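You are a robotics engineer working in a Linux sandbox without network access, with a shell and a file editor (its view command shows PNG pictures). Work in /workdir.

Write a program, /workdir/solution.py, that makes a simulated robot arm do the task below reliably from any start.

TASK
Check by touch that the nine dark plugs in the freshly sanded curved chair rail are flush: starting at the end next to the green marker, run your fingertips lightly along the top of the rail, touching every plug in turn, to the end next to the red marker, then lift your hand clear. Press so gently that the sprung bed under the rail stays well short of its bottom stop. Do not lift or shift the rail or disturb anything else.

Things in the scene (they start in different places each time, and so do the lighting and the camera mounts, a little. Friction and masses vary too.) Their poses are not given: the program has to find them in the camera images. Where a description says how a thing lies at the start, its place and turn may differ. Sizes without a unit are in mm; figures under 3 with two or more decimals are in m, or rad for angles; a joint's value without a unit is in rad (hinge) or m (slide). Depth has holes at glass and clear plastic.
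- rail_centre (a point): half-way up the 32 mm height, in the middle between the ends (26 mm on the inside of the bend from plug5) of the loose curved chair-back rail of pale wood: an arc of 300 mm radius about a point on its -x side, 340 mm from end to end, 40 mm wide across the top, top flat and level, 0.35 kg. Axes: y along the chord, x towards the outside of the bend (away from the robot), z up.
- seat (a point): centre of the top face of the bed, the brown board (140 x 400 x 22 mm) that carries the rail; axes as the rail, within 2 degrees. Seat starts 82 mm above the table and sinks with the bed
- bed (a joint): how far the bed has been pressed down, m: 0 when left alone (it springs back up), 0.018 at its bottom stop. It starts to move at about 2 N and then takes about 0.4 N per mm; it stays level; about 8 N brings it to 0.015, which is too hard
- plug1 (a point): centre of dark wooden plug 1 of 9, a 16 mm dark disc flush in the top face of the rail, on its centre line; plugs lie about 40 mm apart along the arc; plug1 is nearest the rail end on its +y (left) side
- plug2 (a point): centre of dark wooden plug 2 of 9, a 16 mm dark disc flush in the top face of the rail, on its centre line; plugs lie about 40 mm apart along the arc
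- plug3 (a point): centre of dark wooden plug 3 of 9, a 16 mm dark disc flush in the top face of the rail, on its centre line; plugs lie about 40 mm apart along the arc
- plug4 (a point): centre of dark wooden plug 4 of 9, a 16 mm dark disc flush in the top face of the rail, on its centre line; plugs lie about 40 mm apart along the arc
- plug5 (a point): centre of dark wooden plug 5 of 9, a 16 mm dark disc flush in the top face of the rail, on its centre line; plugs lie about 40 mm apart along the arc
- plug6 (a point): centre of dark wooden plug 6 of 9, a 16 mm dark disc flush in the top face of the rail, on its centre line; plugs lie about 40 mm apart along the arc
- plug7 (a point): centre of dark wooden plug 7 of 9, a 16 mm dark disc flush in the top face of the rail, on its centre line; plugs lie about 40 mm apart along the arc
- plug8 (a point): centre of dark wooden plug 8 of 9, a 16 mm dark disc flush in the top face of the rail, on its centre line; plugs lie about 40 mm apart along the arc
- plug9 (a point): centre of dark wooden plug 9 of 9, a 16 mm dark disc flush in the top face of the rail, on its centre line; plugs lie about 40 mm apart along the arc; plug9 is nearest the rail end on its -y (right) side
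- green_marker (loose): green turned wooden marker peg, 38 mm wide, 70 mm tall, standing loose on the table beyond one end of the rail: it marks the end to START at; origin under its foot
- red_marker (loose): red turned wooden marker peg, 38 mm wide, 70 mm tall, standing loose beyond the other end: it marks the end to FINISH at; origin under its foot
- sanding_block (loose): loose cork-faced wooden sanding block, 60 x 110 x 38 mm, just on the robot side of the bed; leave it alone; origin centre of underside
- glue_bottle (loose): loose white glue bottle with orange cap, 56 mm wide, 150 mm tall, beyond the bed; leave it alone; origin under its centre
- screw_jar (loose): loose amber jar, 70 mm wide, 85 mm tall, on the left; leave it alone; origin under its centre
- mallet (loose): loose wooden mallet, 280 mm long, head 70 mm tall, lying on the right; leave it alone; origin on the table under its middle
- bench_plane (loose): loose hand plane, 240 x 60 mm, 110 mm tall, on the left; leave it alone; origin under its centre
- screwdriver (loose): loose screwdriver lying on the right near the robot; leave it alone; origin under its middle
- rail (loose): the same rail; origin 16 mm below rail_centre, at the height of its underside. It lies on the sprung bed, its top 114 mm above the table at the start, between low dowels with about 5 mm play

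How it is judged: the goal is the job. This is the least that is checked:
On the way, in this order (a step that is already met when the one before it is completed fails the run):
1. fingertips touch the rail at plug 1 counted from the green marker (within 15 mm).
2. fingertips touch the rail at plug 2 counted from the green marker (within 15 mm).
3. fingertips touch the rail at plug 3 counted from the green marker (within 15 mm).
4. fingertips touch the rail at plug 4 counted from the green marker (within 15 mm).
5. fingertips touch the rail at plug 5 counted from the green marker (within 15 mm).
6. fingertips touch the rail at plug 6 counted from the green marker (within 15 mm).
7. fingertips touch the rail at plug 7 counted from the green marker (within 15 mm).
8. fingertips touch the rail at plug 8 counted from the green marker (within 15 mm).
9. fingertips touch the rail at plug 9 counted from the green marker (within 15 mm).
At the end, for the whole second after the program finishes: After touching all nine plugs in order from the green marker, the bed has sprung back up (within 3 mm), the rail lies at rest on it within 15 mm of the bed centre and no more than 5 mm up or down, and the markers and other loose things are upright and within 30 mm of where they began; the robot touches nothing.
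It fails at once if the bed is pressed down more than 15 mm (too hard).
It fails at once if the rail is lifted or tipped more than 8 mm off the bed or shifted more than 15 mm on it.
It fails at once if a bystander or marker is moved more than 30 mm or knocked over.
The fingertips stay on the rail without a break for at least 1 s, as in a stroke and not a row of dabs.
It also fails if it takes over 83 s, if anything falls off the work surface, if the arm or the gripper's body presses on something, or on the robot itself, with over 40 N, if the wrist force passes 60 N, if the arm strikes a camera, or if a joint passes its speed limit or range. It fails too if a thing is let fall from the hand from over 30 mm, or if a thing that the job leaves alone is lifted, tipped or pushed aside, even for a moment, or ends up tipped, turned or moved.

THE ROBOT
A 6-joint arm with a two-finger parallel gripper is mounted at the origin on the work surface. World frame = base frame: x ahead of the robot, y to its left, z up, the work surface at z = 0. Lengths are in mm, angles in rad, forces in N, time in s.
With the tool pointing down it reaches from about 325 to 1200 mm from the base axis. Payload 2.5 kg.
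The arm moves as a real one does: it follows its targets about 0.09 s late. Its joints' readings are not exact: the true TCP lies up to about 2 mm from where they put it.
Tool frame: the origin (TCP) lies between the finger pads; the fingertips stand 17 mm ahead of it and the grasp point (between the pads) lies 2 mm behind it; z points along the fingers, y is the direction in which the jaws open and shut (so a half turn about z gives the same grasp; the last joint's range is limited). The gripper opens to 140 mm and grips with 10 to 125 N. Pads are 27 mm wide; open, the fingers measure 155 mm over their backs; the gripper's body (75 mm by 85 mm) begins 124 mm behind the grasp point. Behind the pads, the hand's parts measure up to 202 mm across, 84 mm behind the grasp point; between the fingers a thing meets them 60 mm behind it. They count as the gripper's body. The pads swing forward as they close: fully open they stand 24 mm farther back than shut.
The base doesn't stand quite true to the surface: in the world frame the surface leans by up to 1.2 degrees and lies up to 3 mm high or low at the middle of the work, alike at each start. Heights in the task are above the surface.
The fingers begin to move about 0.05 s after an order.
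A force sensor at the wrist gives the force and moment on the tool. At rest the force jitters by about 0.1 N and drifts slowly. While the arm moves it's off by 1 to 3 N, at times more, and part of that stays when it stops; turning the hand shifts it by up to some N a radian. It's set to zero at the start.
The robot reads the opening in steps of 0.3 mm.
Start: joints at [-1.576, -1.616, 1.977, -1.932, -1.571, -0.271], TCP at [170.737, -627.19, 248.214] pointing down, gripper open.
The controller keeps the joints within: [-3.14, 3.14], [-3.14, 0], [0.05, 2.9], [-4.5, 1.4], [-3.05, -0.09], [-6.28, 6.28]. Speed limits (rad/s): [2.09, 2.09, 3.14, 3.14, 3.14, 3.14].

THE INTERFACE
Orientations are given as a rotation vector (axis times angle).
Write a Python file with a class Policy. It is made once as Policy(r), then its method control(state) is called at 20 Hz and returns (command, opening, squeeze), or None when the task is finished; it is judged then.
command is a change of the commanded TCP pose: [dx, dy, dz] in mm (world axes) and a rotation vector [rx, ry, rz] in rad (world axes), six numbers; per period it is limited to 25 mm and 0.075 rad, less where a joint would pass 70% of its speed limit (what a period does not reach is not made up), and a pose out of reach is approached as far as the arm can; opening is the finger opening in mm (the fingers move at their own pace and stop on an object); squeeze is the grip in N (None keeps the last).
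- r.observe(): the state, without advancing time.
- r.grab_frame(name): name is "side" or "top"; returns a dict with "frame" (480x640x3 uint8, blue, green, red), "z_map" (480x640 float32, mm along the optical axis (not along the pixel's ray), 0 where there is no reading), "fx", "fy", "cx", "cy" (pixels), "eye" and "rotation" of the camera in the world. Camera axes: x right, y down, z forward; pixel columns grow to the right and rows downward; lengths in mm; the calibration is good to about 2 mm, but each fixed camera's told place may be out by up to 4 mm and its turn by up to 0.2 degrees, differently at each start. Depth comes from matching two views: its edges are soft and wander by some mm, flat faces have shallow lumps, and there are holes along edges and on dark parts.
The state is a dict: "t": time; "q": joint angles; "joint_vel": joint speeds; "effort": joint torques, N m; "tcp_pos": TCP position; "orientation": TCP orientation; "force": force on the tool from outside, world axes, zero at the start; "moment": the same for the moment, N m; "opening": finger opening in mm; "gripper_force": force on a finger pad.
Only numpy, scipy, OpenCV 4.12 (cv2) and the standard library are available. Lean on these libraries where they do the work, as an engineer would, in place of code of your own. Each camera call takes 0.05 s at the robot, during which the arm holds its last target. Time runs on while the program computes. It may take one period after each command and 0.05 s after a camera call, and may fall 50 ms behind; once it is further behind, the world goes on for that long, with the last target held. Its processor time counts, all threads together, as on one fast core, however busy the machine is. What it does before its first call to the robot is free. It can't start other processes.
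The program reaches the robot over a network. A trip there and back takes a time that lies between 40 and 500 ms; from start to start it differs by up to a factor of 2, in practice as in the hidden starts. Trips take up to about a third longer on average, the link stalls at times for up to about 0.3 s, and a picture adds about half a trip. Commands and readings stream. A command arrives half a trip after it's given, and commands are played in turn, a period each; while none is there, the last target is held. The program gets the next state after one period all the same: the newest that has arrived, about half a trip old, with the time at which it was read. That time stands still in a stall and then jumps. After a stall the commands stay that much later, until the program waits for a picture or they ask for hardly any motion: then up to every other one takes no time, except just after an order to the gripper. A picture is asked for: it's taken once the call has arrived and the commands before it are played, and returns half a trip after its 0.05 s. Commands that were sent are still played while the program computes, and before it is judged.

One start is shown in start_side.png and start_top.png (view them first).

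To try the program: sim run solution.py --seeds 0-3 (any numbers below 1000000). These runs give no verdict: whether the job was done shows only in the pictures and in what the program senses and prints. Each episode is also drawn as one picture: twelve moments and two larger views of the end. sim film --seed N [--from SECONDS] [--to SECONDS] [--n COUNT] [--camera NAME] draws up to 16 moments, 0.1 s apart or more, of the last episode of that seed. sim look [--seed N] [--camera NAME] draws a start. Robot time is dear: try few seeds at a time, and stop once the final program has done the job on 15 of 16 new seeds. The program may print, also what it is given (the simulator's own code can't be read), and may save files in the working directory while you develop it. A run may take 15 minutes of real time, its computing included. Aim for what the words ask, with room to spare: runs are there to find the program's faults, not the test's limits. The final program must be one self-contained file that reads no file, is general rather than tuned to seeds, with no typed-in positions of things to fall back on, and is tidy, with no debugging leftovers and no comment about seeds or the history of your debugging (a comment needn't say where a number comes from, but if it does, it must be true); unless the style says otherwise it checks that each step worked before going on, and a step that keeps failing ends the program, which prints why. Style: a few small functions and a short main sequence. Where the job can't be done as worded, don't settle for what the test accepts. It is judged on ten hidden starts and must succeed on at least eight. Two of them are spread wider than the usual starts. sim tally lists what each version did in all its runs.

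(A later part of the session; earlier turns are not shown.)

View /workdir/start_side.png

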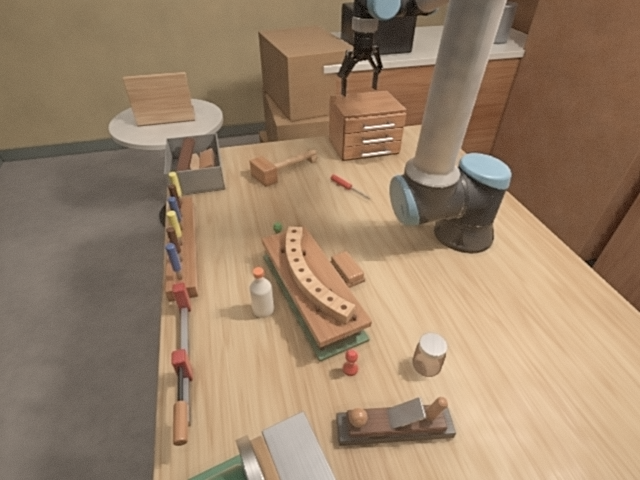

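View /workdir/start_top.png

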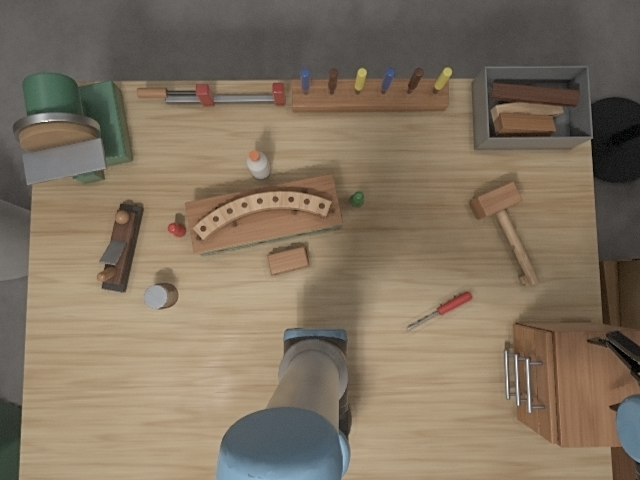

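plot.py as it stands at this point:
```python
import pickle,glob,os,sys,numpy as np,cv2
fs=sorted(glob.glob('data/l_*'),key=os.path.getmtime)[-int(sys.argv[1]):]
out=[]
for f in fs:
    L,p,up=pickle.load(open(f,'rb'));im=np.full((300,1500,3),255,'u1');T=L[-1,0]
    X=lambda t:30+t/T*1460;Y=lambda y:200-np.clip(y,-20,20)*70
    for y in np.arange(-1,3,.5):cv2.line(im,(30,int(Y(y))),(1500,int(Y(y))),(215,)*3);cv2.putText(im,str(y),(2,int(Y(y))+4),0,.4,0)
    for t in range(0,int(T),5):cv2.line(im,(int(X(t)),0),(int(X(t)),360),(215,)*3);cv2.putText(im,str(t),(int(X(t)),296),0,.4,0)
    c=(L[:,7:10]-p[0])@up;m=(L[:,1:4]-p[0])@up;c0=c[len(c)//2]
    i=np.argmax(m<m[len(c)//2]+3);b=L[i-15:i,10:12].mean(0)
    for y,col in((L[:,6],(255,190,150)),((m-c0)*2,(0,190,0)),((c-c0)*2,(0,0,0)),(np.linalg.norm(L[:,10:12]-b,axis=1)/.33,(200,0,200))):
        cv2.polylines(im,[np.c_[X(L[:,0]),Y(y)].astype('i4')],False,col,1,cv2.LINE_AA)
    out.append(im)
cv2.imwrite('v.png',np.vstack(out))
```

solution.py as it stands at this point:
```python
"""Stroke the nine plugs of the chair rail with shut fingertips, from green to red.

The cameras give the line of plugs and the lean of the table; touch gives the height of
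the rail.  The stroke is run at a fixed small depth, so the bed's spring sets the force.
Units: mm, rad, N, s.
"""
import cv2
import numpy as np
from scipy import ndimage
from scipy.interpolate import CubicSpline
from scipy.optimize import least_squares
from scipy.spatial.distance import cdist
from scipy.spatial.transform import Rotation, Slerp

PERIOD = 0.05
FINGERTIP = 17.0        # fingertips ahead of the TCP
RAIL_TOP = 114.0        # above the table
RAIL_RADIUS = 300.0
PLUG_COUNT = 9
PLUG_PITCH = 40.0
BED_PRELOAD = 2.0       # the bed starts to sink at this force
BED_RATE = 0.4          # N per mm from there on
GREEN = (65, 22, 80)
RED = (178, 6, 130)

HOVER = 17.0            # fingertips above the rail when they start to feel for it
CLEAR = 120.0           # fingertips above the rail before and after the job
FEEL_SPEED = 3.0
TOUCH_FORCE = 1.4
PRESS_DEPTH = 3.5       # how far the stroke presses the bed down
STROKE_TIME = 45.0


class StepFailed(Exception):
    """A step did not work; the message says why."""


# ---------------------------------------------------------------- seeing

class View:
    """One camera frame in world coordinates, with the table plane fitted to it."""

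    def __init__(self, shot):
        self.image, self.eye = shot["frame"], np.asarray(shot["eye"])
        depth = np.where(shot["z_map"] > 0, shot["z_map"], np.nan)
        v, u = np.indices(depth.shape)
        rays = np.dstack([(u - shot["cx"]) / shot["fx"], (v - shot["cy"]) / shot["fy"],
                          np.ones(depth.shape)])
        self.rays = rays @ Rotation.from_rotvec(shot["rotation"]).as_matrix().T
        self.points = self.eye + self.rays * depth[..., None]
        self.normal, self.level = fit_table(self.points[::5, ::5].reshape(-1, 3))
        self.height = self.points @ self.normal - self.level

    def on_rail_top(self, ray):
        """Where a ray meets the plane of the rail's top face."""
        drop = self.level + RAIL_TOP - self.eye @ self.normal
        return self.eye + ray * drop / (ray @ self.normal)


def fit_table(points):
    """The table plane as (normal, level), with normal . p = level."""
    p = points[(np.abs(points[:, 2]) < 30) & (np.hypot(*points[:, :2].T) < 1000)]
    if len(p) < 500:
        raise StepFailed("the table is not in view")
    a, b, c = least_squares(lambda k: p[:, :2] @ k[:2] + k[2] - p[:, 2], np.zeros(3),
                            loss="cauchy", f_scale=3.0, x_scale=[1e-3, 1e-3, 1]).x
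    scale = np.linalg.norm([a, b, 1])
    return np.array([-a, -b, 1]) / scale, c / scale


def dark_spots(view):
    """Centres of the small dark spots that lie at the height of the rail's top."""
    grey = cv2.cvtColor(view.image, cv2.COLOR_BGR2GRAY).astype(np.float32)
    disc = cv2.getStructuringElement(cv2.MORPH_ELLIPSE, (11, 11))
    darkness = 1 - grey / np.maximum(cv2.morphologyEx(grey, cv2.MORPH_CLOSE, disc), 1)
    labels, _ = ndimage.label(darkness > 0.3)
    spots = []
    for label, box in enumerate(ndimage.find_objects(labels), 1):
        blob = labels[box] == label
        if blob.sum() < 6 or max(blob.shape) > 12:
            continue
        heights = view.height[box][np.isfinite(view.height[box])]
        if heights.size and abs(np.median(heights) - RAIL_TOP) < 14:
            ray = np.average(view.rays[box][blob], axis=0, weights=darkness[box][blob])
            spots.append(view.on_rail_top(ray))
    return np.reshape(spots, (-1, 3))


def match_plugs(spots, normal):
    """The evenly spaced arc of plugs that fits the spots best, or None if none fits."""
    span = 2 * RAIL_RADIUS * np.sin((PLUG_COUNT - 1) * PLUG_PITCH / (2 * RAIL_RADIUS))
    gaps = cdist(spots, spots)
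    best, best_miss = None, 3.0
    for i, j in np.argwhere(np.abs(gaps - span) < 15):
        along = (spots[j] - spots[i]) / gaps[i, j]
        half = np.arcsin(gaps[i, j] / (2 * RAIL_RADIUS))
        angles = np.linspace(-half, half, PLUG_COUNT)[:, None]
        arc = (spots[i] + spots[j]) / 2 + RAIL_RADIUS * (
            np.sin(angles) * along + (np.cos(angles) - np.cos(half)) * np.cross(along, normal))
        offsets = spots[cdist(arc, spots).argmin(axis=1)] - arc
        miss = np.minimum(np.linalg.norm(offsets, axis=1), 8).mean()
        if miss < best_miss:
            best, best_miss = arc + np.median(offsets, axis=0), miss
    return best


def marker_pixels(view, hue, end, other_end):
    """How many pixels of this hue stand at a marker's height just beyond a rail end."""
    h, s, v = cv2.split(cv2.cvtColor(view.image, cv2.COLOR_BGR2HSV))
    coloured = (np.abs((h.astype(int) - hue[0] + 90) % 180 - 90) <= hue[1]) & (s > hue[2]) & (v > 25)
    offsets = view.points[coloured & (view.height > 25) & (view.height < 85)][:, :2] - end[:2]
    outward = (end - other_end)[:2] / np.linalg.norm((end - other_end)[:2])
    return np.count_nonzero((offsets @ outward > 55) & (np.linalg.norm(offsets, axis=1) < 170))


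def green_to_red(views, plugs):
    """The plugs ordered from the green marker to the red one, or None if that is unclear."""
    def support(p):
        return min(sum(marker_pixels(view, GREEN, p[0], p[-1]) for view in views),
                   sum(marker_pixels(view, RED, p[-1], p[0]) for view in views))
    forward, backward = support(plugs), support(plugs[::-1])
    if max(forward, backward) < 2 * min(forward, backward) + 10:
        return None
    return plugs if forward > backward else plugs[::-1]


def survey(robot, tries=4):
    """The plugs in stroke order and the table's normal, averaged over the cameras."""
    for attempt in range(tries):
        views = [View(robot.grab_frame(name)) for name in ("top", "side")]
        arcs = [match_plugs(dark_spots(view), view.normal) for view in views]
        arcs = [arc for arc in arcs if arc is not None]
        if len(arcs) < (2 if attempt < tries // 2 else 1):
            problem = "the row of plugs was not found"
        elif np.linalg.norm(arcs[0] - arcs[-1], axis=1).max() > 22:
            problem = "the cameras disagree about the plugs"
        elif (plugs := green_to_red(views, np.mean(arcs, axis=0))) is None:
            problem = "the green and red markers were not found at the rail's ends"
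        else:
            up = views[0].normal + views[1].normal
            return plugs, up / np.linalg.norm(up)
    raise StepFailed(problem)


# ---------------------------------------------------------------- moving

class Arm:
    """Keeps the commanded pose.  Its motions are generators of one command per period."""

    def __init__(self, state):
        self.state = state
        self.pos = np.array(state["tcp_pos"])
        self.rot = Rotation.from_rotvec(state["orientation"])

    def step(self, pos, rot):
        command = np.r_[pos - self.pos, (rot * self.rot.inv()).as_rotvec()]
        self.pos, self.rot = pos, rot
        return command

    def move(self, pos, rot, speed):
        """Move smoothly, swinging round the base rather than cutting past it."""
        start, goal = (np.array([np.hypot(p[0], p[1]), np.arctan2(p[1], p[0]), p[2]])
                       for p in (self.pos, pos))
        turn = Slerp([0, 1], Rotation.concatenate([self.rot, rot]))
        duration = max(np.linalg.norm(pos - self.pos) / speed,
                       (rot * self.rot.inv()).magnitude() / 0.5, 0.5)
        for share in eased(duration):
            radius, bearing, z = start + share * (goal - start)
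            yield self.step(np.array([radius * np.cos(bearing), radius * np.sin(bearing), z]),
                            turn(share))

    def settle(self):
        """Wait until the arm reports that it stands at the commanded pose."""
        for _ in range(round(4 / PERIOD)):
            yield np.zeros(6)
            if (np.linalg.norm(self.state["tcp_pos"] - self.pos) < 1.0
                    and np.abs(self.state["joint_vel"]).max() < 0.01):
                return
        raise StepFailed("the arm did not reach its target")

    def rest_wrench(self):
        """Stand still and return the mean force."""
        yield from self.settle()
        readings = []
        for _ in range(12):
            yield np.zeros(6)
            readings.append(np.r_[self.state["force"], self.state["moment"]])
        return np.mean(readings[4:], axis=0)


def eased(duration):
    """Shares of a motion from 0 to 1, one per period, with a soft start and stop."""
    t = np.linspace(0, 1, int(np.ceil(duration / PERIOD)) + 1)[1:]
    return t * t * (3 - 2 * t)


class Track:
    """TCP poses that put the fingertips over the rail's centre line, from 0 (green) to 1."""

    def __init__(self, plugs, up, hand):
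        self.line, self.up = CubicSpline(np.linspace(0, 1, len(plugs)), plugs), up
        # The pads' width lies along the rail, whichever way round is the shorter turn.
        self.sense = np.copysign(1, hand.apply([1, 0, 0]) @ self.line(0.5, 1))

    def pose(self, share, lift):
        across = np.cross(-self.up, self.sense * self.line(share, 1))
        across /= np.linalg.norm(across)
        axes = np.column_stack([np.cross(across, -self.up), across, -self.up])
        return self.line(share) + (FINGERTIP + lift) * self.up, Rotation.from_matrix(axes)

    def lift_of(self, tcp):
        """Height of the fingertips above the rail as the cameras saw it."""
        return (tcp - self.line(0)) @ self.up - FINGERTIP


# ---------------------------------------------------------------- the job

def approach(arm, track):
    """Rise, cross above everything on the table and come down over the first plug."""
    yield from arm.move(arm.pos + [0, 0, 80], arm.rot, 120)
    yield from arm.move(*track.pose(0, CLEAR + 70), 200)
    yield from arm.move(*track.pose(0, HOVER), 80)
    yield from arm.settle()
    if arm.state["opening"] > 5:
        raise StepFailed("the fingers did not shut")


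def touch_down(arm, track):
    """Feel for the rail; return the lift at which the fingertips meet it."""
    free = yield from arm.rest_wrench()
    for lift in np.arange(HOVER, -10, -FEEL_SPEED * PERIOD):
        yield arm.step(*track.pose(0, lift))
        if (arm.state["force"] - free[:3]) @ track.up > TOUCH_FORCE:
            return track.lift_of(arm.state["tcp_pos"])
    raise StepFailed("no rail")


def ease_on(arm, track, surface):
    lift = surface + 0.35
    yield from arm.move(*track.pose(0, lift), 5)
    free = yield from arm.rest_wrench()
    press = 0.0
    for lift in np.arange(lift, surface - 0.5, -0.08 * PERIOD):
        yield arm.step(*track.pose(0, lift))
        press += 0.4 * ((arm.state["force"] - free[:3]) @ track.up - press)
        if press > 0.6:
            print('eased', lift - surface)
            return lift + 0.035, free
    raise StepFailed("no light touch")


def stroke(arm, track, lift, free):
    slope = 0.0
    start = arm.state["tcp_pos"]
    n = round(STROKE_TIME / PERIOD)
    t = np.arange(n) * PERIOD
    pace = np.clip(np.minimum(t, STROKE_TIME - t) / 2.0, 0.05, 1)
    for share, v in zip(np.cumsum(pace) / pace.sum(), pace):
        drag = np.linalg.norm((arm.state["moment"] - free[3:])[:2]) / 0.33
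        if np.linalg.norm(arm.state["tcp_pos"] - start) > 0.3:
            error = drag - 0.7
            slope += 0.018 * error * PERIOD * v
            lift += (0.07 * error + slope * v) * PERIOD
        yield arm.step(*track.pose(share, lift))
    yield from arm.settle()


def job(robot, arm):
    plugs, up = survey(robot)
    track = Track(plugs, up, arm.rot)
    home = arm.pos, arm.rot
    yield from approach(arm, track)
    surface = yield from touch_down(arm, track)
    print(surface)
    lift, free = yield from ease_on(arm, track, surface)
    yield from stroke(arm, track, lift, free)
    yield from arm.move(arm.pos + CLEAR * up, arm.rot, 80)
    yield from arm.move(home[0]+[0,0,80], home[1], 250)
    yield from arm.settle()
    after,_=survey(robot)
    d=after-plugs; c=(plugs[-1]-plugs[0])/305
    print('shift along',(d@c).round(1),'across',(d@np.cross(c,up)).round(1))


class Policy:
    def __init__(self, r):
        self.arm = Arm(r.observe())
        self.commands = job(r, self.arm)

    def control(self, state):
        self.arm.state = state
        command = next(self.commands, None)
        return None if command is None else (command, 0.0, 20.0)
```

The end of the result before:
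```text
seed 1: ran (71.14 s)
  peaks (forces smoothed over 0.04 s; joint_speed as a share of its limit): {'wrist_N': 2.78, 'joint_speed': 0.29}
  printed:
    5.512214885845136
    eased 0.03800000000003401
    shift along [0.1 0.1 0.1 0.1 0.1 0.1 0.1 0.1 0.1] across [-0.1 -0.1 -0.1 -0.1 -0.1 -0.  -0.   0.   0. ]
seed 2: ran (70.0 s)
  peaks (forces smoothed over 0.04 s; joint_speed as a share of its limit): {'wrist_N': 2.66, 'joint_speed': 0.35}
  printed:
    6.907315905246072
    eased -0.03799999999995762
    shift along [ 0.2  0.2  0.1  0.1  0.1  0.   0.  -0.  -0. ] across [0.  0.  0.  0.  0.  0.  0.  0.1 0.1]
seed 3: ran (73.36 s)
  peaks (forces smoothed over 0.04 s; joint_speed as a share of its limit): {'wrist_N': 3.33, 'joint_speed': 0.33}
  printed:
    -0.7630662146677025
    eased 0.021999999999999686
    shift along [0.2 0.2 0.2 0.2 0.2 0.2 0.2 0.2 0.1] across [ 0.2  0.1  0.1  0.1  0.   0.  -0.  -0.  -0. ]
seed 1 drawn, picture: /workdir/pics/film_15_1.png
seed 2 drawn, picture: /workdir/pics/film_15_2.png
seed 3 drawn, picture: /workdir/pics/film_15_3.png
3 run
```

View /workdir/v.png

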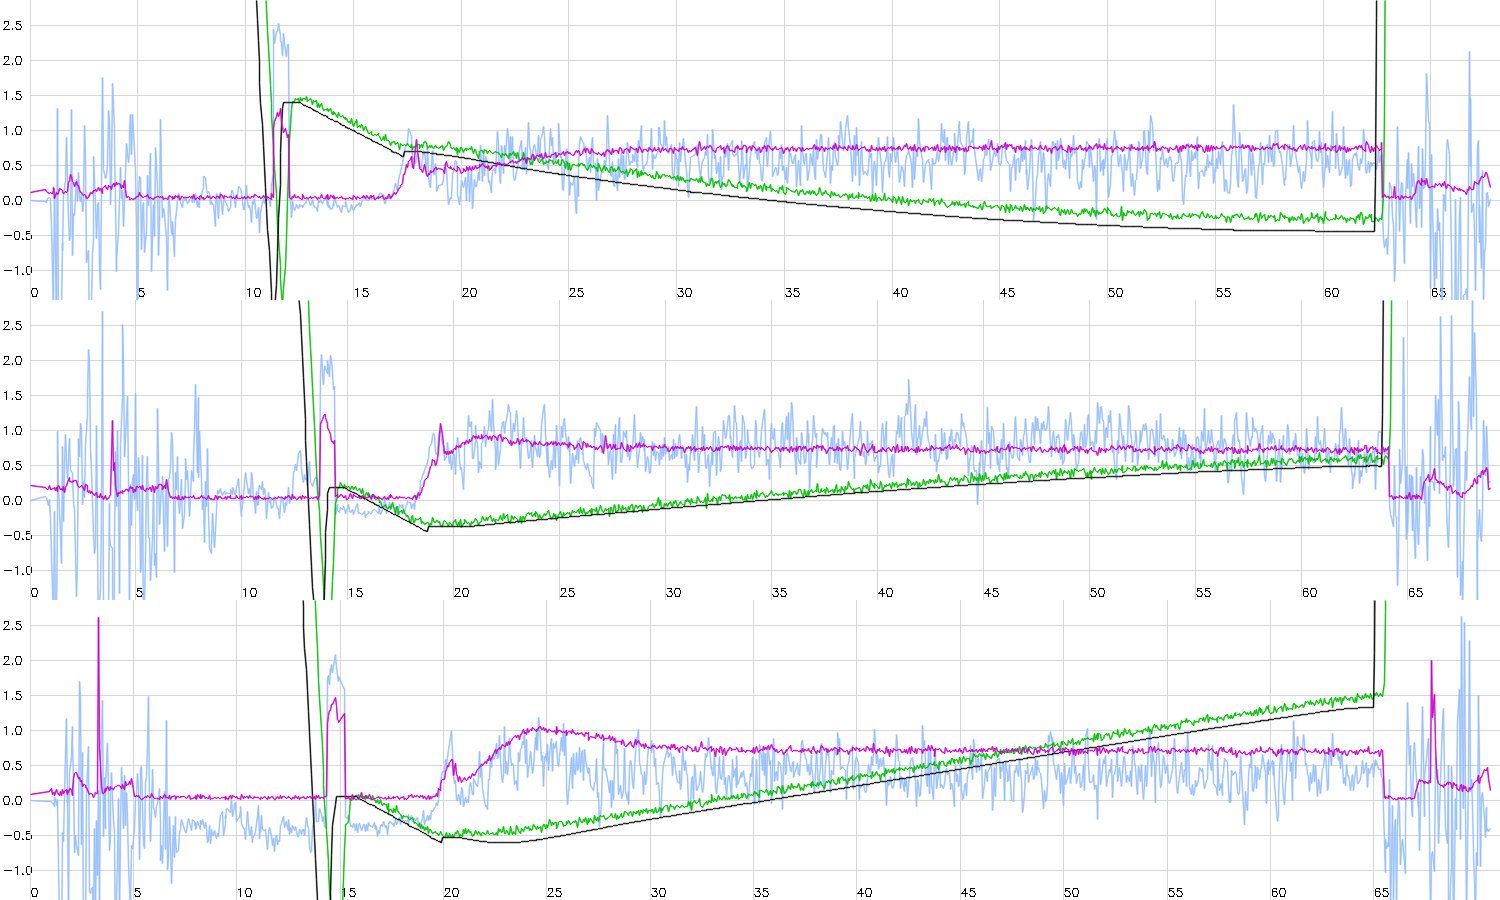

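```bash
cd /workdir; cp solution.py v2.py; python3 - <<'E'
s=open('v2.py').read()
s='''"""Stroke the nine plugs of the chair rail with shut fingertips, from green to red.

The cameras give the line of plugs and the lean of the table; touch gives the rail's height.
The pads grip the rail better than the bed does, so a stroke firm enough to sink the bed
would pull the rail along.  The hand therefore moves slowly and steers its height to hold
the drag on the fingertips, read from the wrist moment, below what would move the rail.
Units: mm, rad, N, s.
"""
'''+s[s.index("import cv2"):]
a=s.index("PERIOD = ");b=s.index("class StepFailed")
s=s[:a]+'''PERIOD = 0.05
FINGERTIP = 17.0        # fingertips ahead of the TCP
SENSOR_LEVER = 0.33     # wrist sensor to fingertips, in m as moments are in N m
SQUEEZE = 20.0

RAIL_TOP = 114.0        # above the table
RAIL_RADIUS = 300.0
PLUG_COUNT = 9
PLUG_PITCH = 40.0
GREEN = (65, 22, 80)    # OpenCV hue, hue tolerance, least saturation
RED = (178, 6, 130)

CLEAR = 150.0           # fingertips above the rail while travelling
HOVER = 17.0            # fingertips above the rail when they start to feel for it
OVERRUN = 12.0          # the stroke begins and ends this far beyond the end plugs
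TOUCH_STEP = 1.0        # a sudden rise in force of this size means contact
FORCE_LIMIT = 4.5       # the bed is about a third of the way down at this force
DRAG = 0.85             # drag to hold during the stroke
DRAG_BAND = 0.35        # the stroke slows to a creep while the drag is further off than this
LIFT_GAIN = 0.07        # mm/s of lift per N of excess drag
SLOPE_GAIN = 0.002      # change of the estimated slope per second and N of excess drag
CREEP_SPEED = 1.0
STROKE_SPEED = 10.0
STROKE_DEADLINE = 76.0


'''+s[b:]
s=s.replace('''def marker_pixels(view, hue, end, other_end):
    """How many pixels of this hue stand at a marker's height just beyond a rail end."""
''','''def marker_pixels(view, colour, end, other_end):
    """How many pixels of this colour stand at a marker's height just beyond a rail end."""
    hue, tolerance, saturation = colour
''').replace('''    coloured = (np.abs((h.astype(int) - hue[0] + 90) % 180 - 90) <= hue[1]) & (s > hue[2]) & (v > 25)
''','''    hue_error = np.abs((h.astype(int) - hue + 90) % 180 - 90)
    coloured = (hue_error <= tolerance) & (s > saturation) & (v > 25)
''')
s=s.replace('''    def rest_wrench(self):
        """Stand still and return the mean force."""''','''    def rest_wrench(self):
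        """Stand still and return the mean force and moment."""''').replace('np.r_[self.state["force"], self.state["moment"]]','[self.state["force"], self.state["moment"]]')
s=s[:s.index("class Track")]+'''class Track:
    """TCP poses that put the fingertips over the rail's centre line, by distance along it."""

    def __init__(self, plugs, up, hand):
        gaps = np.linalg.norm(np.diff(plugs, axis=0), axis=1)
        self.stations = np.cumsum(np.r_[OVERRUN, gaps])
        self.length = self.stations[-1] + OVERRUN
        self.plugs, self.up, self.line = plugs, up, CubicSpline(self.stations, plugs)
        # The pads' width lies along the rail, whichever way round is the shorter turn.
        self.sense = np.copysign(1, hand.apply([1, 0, 0]) @ (plugs[-1] - plugs[0]))

    def pose(self, distance, lift):
        across = np.cross(-self.up, self.sense * self.line(distance, 1))
        across /= np.linalg.norm(across)
        axes = np.column_stack([np.cross(across, -self.up), across, -self.up])
        return self.line(distance) + (FINGERTIP + lift) * self.up, Rotation.from_matrix(axes)

    def lift_of(self, tcp):
        """Height of the fingertips above the rail as the cameras saw it."""
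        return (tcp - self.line(0)) @ self.up - FINGERTIP

    def plugs_under(self, tcp):
        """For each plug, whether the middle of the fingertips is over it."""
        return np.linalg.norm(np.cross(self.plugs - tcp, self.up), axis=1) < 5


# ---------------------------------------------------------------- the job

def approach(arm, track, park):
    """Rise, cross above everything on the table and come down over the green end."""
    yield from arm.move(*park, 120)
    yield from arm.move(*track.pose(0, CLEAR), 200)
    yield from arm.settle()
    if arm.state["opening"] > 5:
        raise StepFailed("the fingers did not shut")
    yield from arm.move(*track.pose(0, HOVER), 80)


def feel(arm, track, high, low, speed, free_force):
    """Sink until the force jumps; return the last lift read before the jump, or None."""
    yield from arm.move(*track.pose(0, high), 20)
    yield from arm.settle()
    forces, reached = [], high
    for lift in np.arange(high, low, -speed * PERIOD):
        yield arm.step(*track.pose(0, lift))
        forces.append((arm.state["force"] - free_force) @ track.up)
        if forces[-1] > FORCE_LIMIT:
            break
        if forces[-1] - np.median(forces[-30:]) > TOUCH_STEP:
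            return reached
        reached = track.lift_of(arm.state["tcp_pos"])
    return None


def touch_down(arm, track, free_force, tries=3):
    """Find the rail's top quickly, confirm it slowly and return the lift of a light touch."""
    for _ in range(tries):
        rough = yield from feel(arm, track, HOVER, -10, 3.0, free_force)
        if rough is not None:
            fine = yield from feel(arm, track, rough + 0.4, rough - 1.3, 0.3, free_force)
            if fine is not None:
                return fine
    raise StepFailed("the rail was not felt where the cameras saw it")


def stroke(arm, track, lift, free_force, free_moment):
    """Slide to the red end, steering the height to hold the drag; check each plug was felt."""
    yield from arm.move(*track.pose(0.5, lift), CREEP_SPEED)
    distance, speed, slope, off_time = 0.5, CREEP_SPEED, 0.0, 0.0
    felt = np.zeros(PLUG_COUNT, bool)
    while distance < track.length:
        state = arm.state
        excess = np.linalg.norm((state["moment"] - free_moment)[:2]) / SENSOR_LEVER - DRAG
        steady = abs(excess) < DRAG_BAND
        off_time = 0.0 if steady else off_time + PERIOD
        if (state["force"] - free_force) @ track.up > FORCE_LIMIT or excess > FORCE_LIMIT:
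            raise StepFailed("the fingertips met too much force")
        if off_time > 6:
            raise StepFailed("a light touch could not be held")
        if state["t"] > STROKE_DEADLINE:
            raise StepFailed("time ran out during the stroke")
        if excess > -DRAG / 2:
            felt |= track.plugs_under(state["tcp_pos"])

        speed = np.clip(speed + (1.5 if steady else -10) * PERIOD, CREEP_SPEED, STROKE_SPEED)
        slope += SLOPE_GAIN * excess * PERIOD * speed / STROKE_SPEED
        lift += (LIFT_GAIN * excess + slope * speed) * PERIOD
        distance += speed * PERIOD
        yield arm.step(*track.pose(distance, lift))
    if not felt.all():
        raise StepFailed(f"no contact was felt at plugs {np.flatnonzero(~felt) + 1} from green")


def job(robot, arm):
    """The whole task, as a generator of commands."""
    plugs, up = survey(robot)
    track = Track(plugs, up, arm.rot)
    park = arm.pos + [0, 0, 80], arm.rot
    yield from approach(arm, track, park)
    free_force, free_moment = yield from arm.rest_wrench()
    lift = yield from touch_down(arm, track, free_force)
    yield from stroke(arm, track, lift, free_force, free_moment)
    yield from arm.move(arm.pos + CLEAR * up, arm.rot, 80)
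    yield from arm.move(*park, 250)
    yield from arm.settle()
    shift = np.linalg.norm((survey(robot)[0] - plugs)[:, :2], axis=1).max()
    if shift > 2:
        raise StepFailed(f"all plugs were touched, but the rail moved by {shift:.1f} mm")
    print(f"All plugs touched; the rail lies within {shift:.1f} mm of where it began.")


def guarded_job(robot, arm):
    """The job; if a step fails, say why and take the hand up and away."""
    try:
        yield from job(robot, arm)
    except StepFailed as reason:
        print(f"Stopped: {reason}.")
        yield from arm.move(arm.pos + [0, 0, 50], arm.rot, 80)


class Policy:
    def __init__(self, r):
        self.arm = Arm(r.observe())
        self.commands = guarded_job(r, self.arm)

    def control(self, state):
        self.arm.state = state
        command = next(self.commands, None)
        return None if command is None else (command, 0.0, SQUEEZE)
'''
s=s.replace("STROKE_DEADLINE = 76.0","STROKE_DEADLINE = 74.0  # leaves time to lift clear and look again")
s=s.replace("self.stations","stations")
open('solution.py','w').write(s)
E
sed -i 's/t.line(np.linspace(0,1,9))/t.plugs/' logtail.txt
cat solution.py logtail.txt > dev.py && sim run dev.py --seeds 3-6 && python3 plot.py 4
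```

View /workdir/v.png

```text
seed 3: ran (65.93 s)
  peaks (forces smoothed over 0.04 s; joint_speed as a share of its limit): {'wrist_N': 3.12, 'joint_speed': 0.34}
  printed:
    All plugs touched; the rail lies within 0.1 mm of where it began.
seed 4: ran (64.05 s)
  peaks (forces smoothed over 0.04 s; joint_speed as a share of its limit): {'wrist_N': 4.07, 'joint_speed': 0.39}
  printed:
    All plugs touched; the rail lies within 0.3 mm of where it began.
seed 5: ran (65.26 s)
  peaks (forces smoothed over 0.04 s; joint_speed as a share of its limit): {'wrist_N': 2.54, 'joint_speed': 0.3}
  printed:
    All plugs touched; the rail lies within 0.2 mm of where it began.
seed 6: ran (63.51 s)
  peaks (forces smoothed over 0.04 s; joint_speed as a share of its limit): {'wrist_N': 2.19, 'joint_speed': 0.3}
  printed:
    All plugs touched; the rail lies within 0.1 mm of where it began.
seed 3 drawn, picture: /workdir/pics/film_19_3.png
seed 4 drawn, picture: /workdir/pics/film_19_4.png
seed 5 drawn, picture: /workdir/pics/film_19_5.png
seed 6 drawn, picture: /workdir/pics/film_19_6.png
4 run
```

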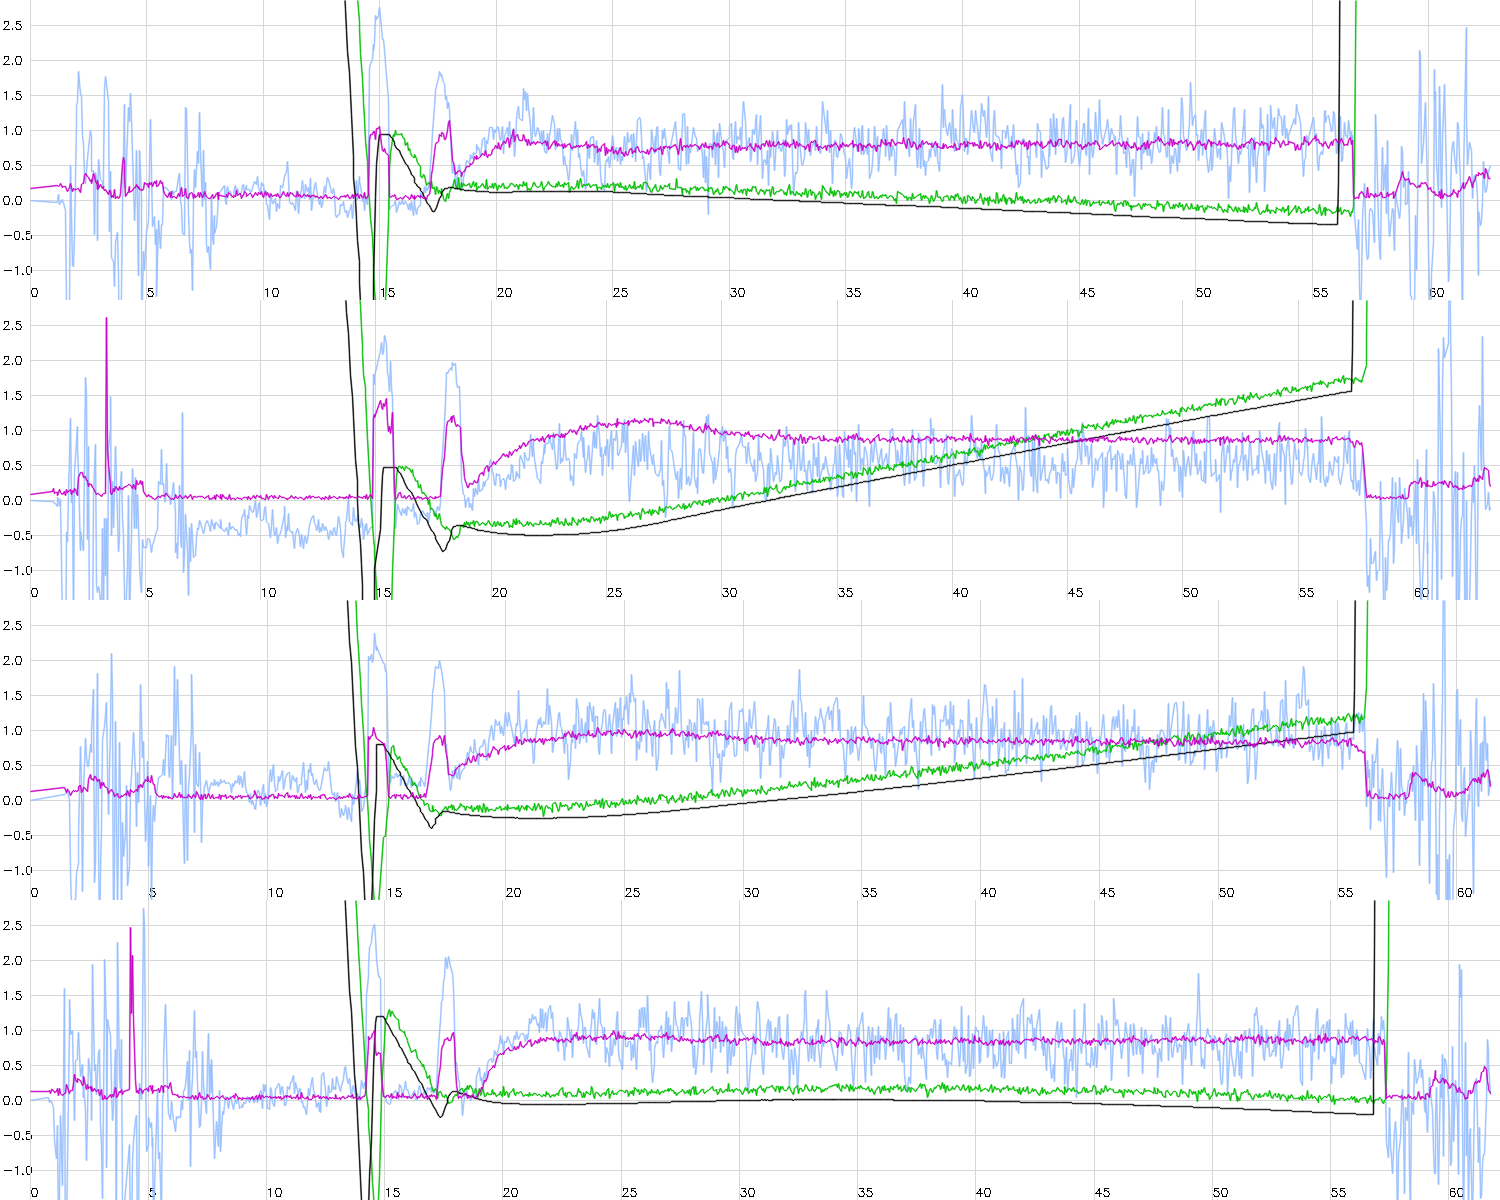

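```bash
cd /workdir; python3 -c "
import pickle,glob,os,numpy as np
np.set_printoptions(precision=2,suppress=True,linewidth=160)
for f in sorted(glob.glob('data/l_*'),key=os.path.getmtime)[-4:]:
  L,p,up=pickle.load(open(f,'rb'));m=np.linalg.norm(L[:140,10:12],axis=1);i=m.argmax()
  if m[i]>.5:
    A=L[i-5:i+9];A=A[np.r_[True,np.diff(A[:,0])>0]];print(L[i,:4],'speed',np.linalg.norm(np.diff(A[:,1:4],axis=0),axis=1)/np.diff(A[:,0]))
"; sim film --seed 4 --from 21 --to 56 --n 4 --camera side
```

```text
[   3.32  349.55 -444.82  309.43] speed [309.3  313.   316.8  317.59 306.04 221.82 257.54 296.82 310.2  312.26 313.32 310.19 306.09]
[   4.24  552.61 -215.75  296.53] speed [320.05 271.09 129.66  67.2  169.06 257.69 288.48 292.75 291.82 286.49]
picture: /workdir/pics/part_0_4.png
```

View /workdir/pics/part_0_4.png

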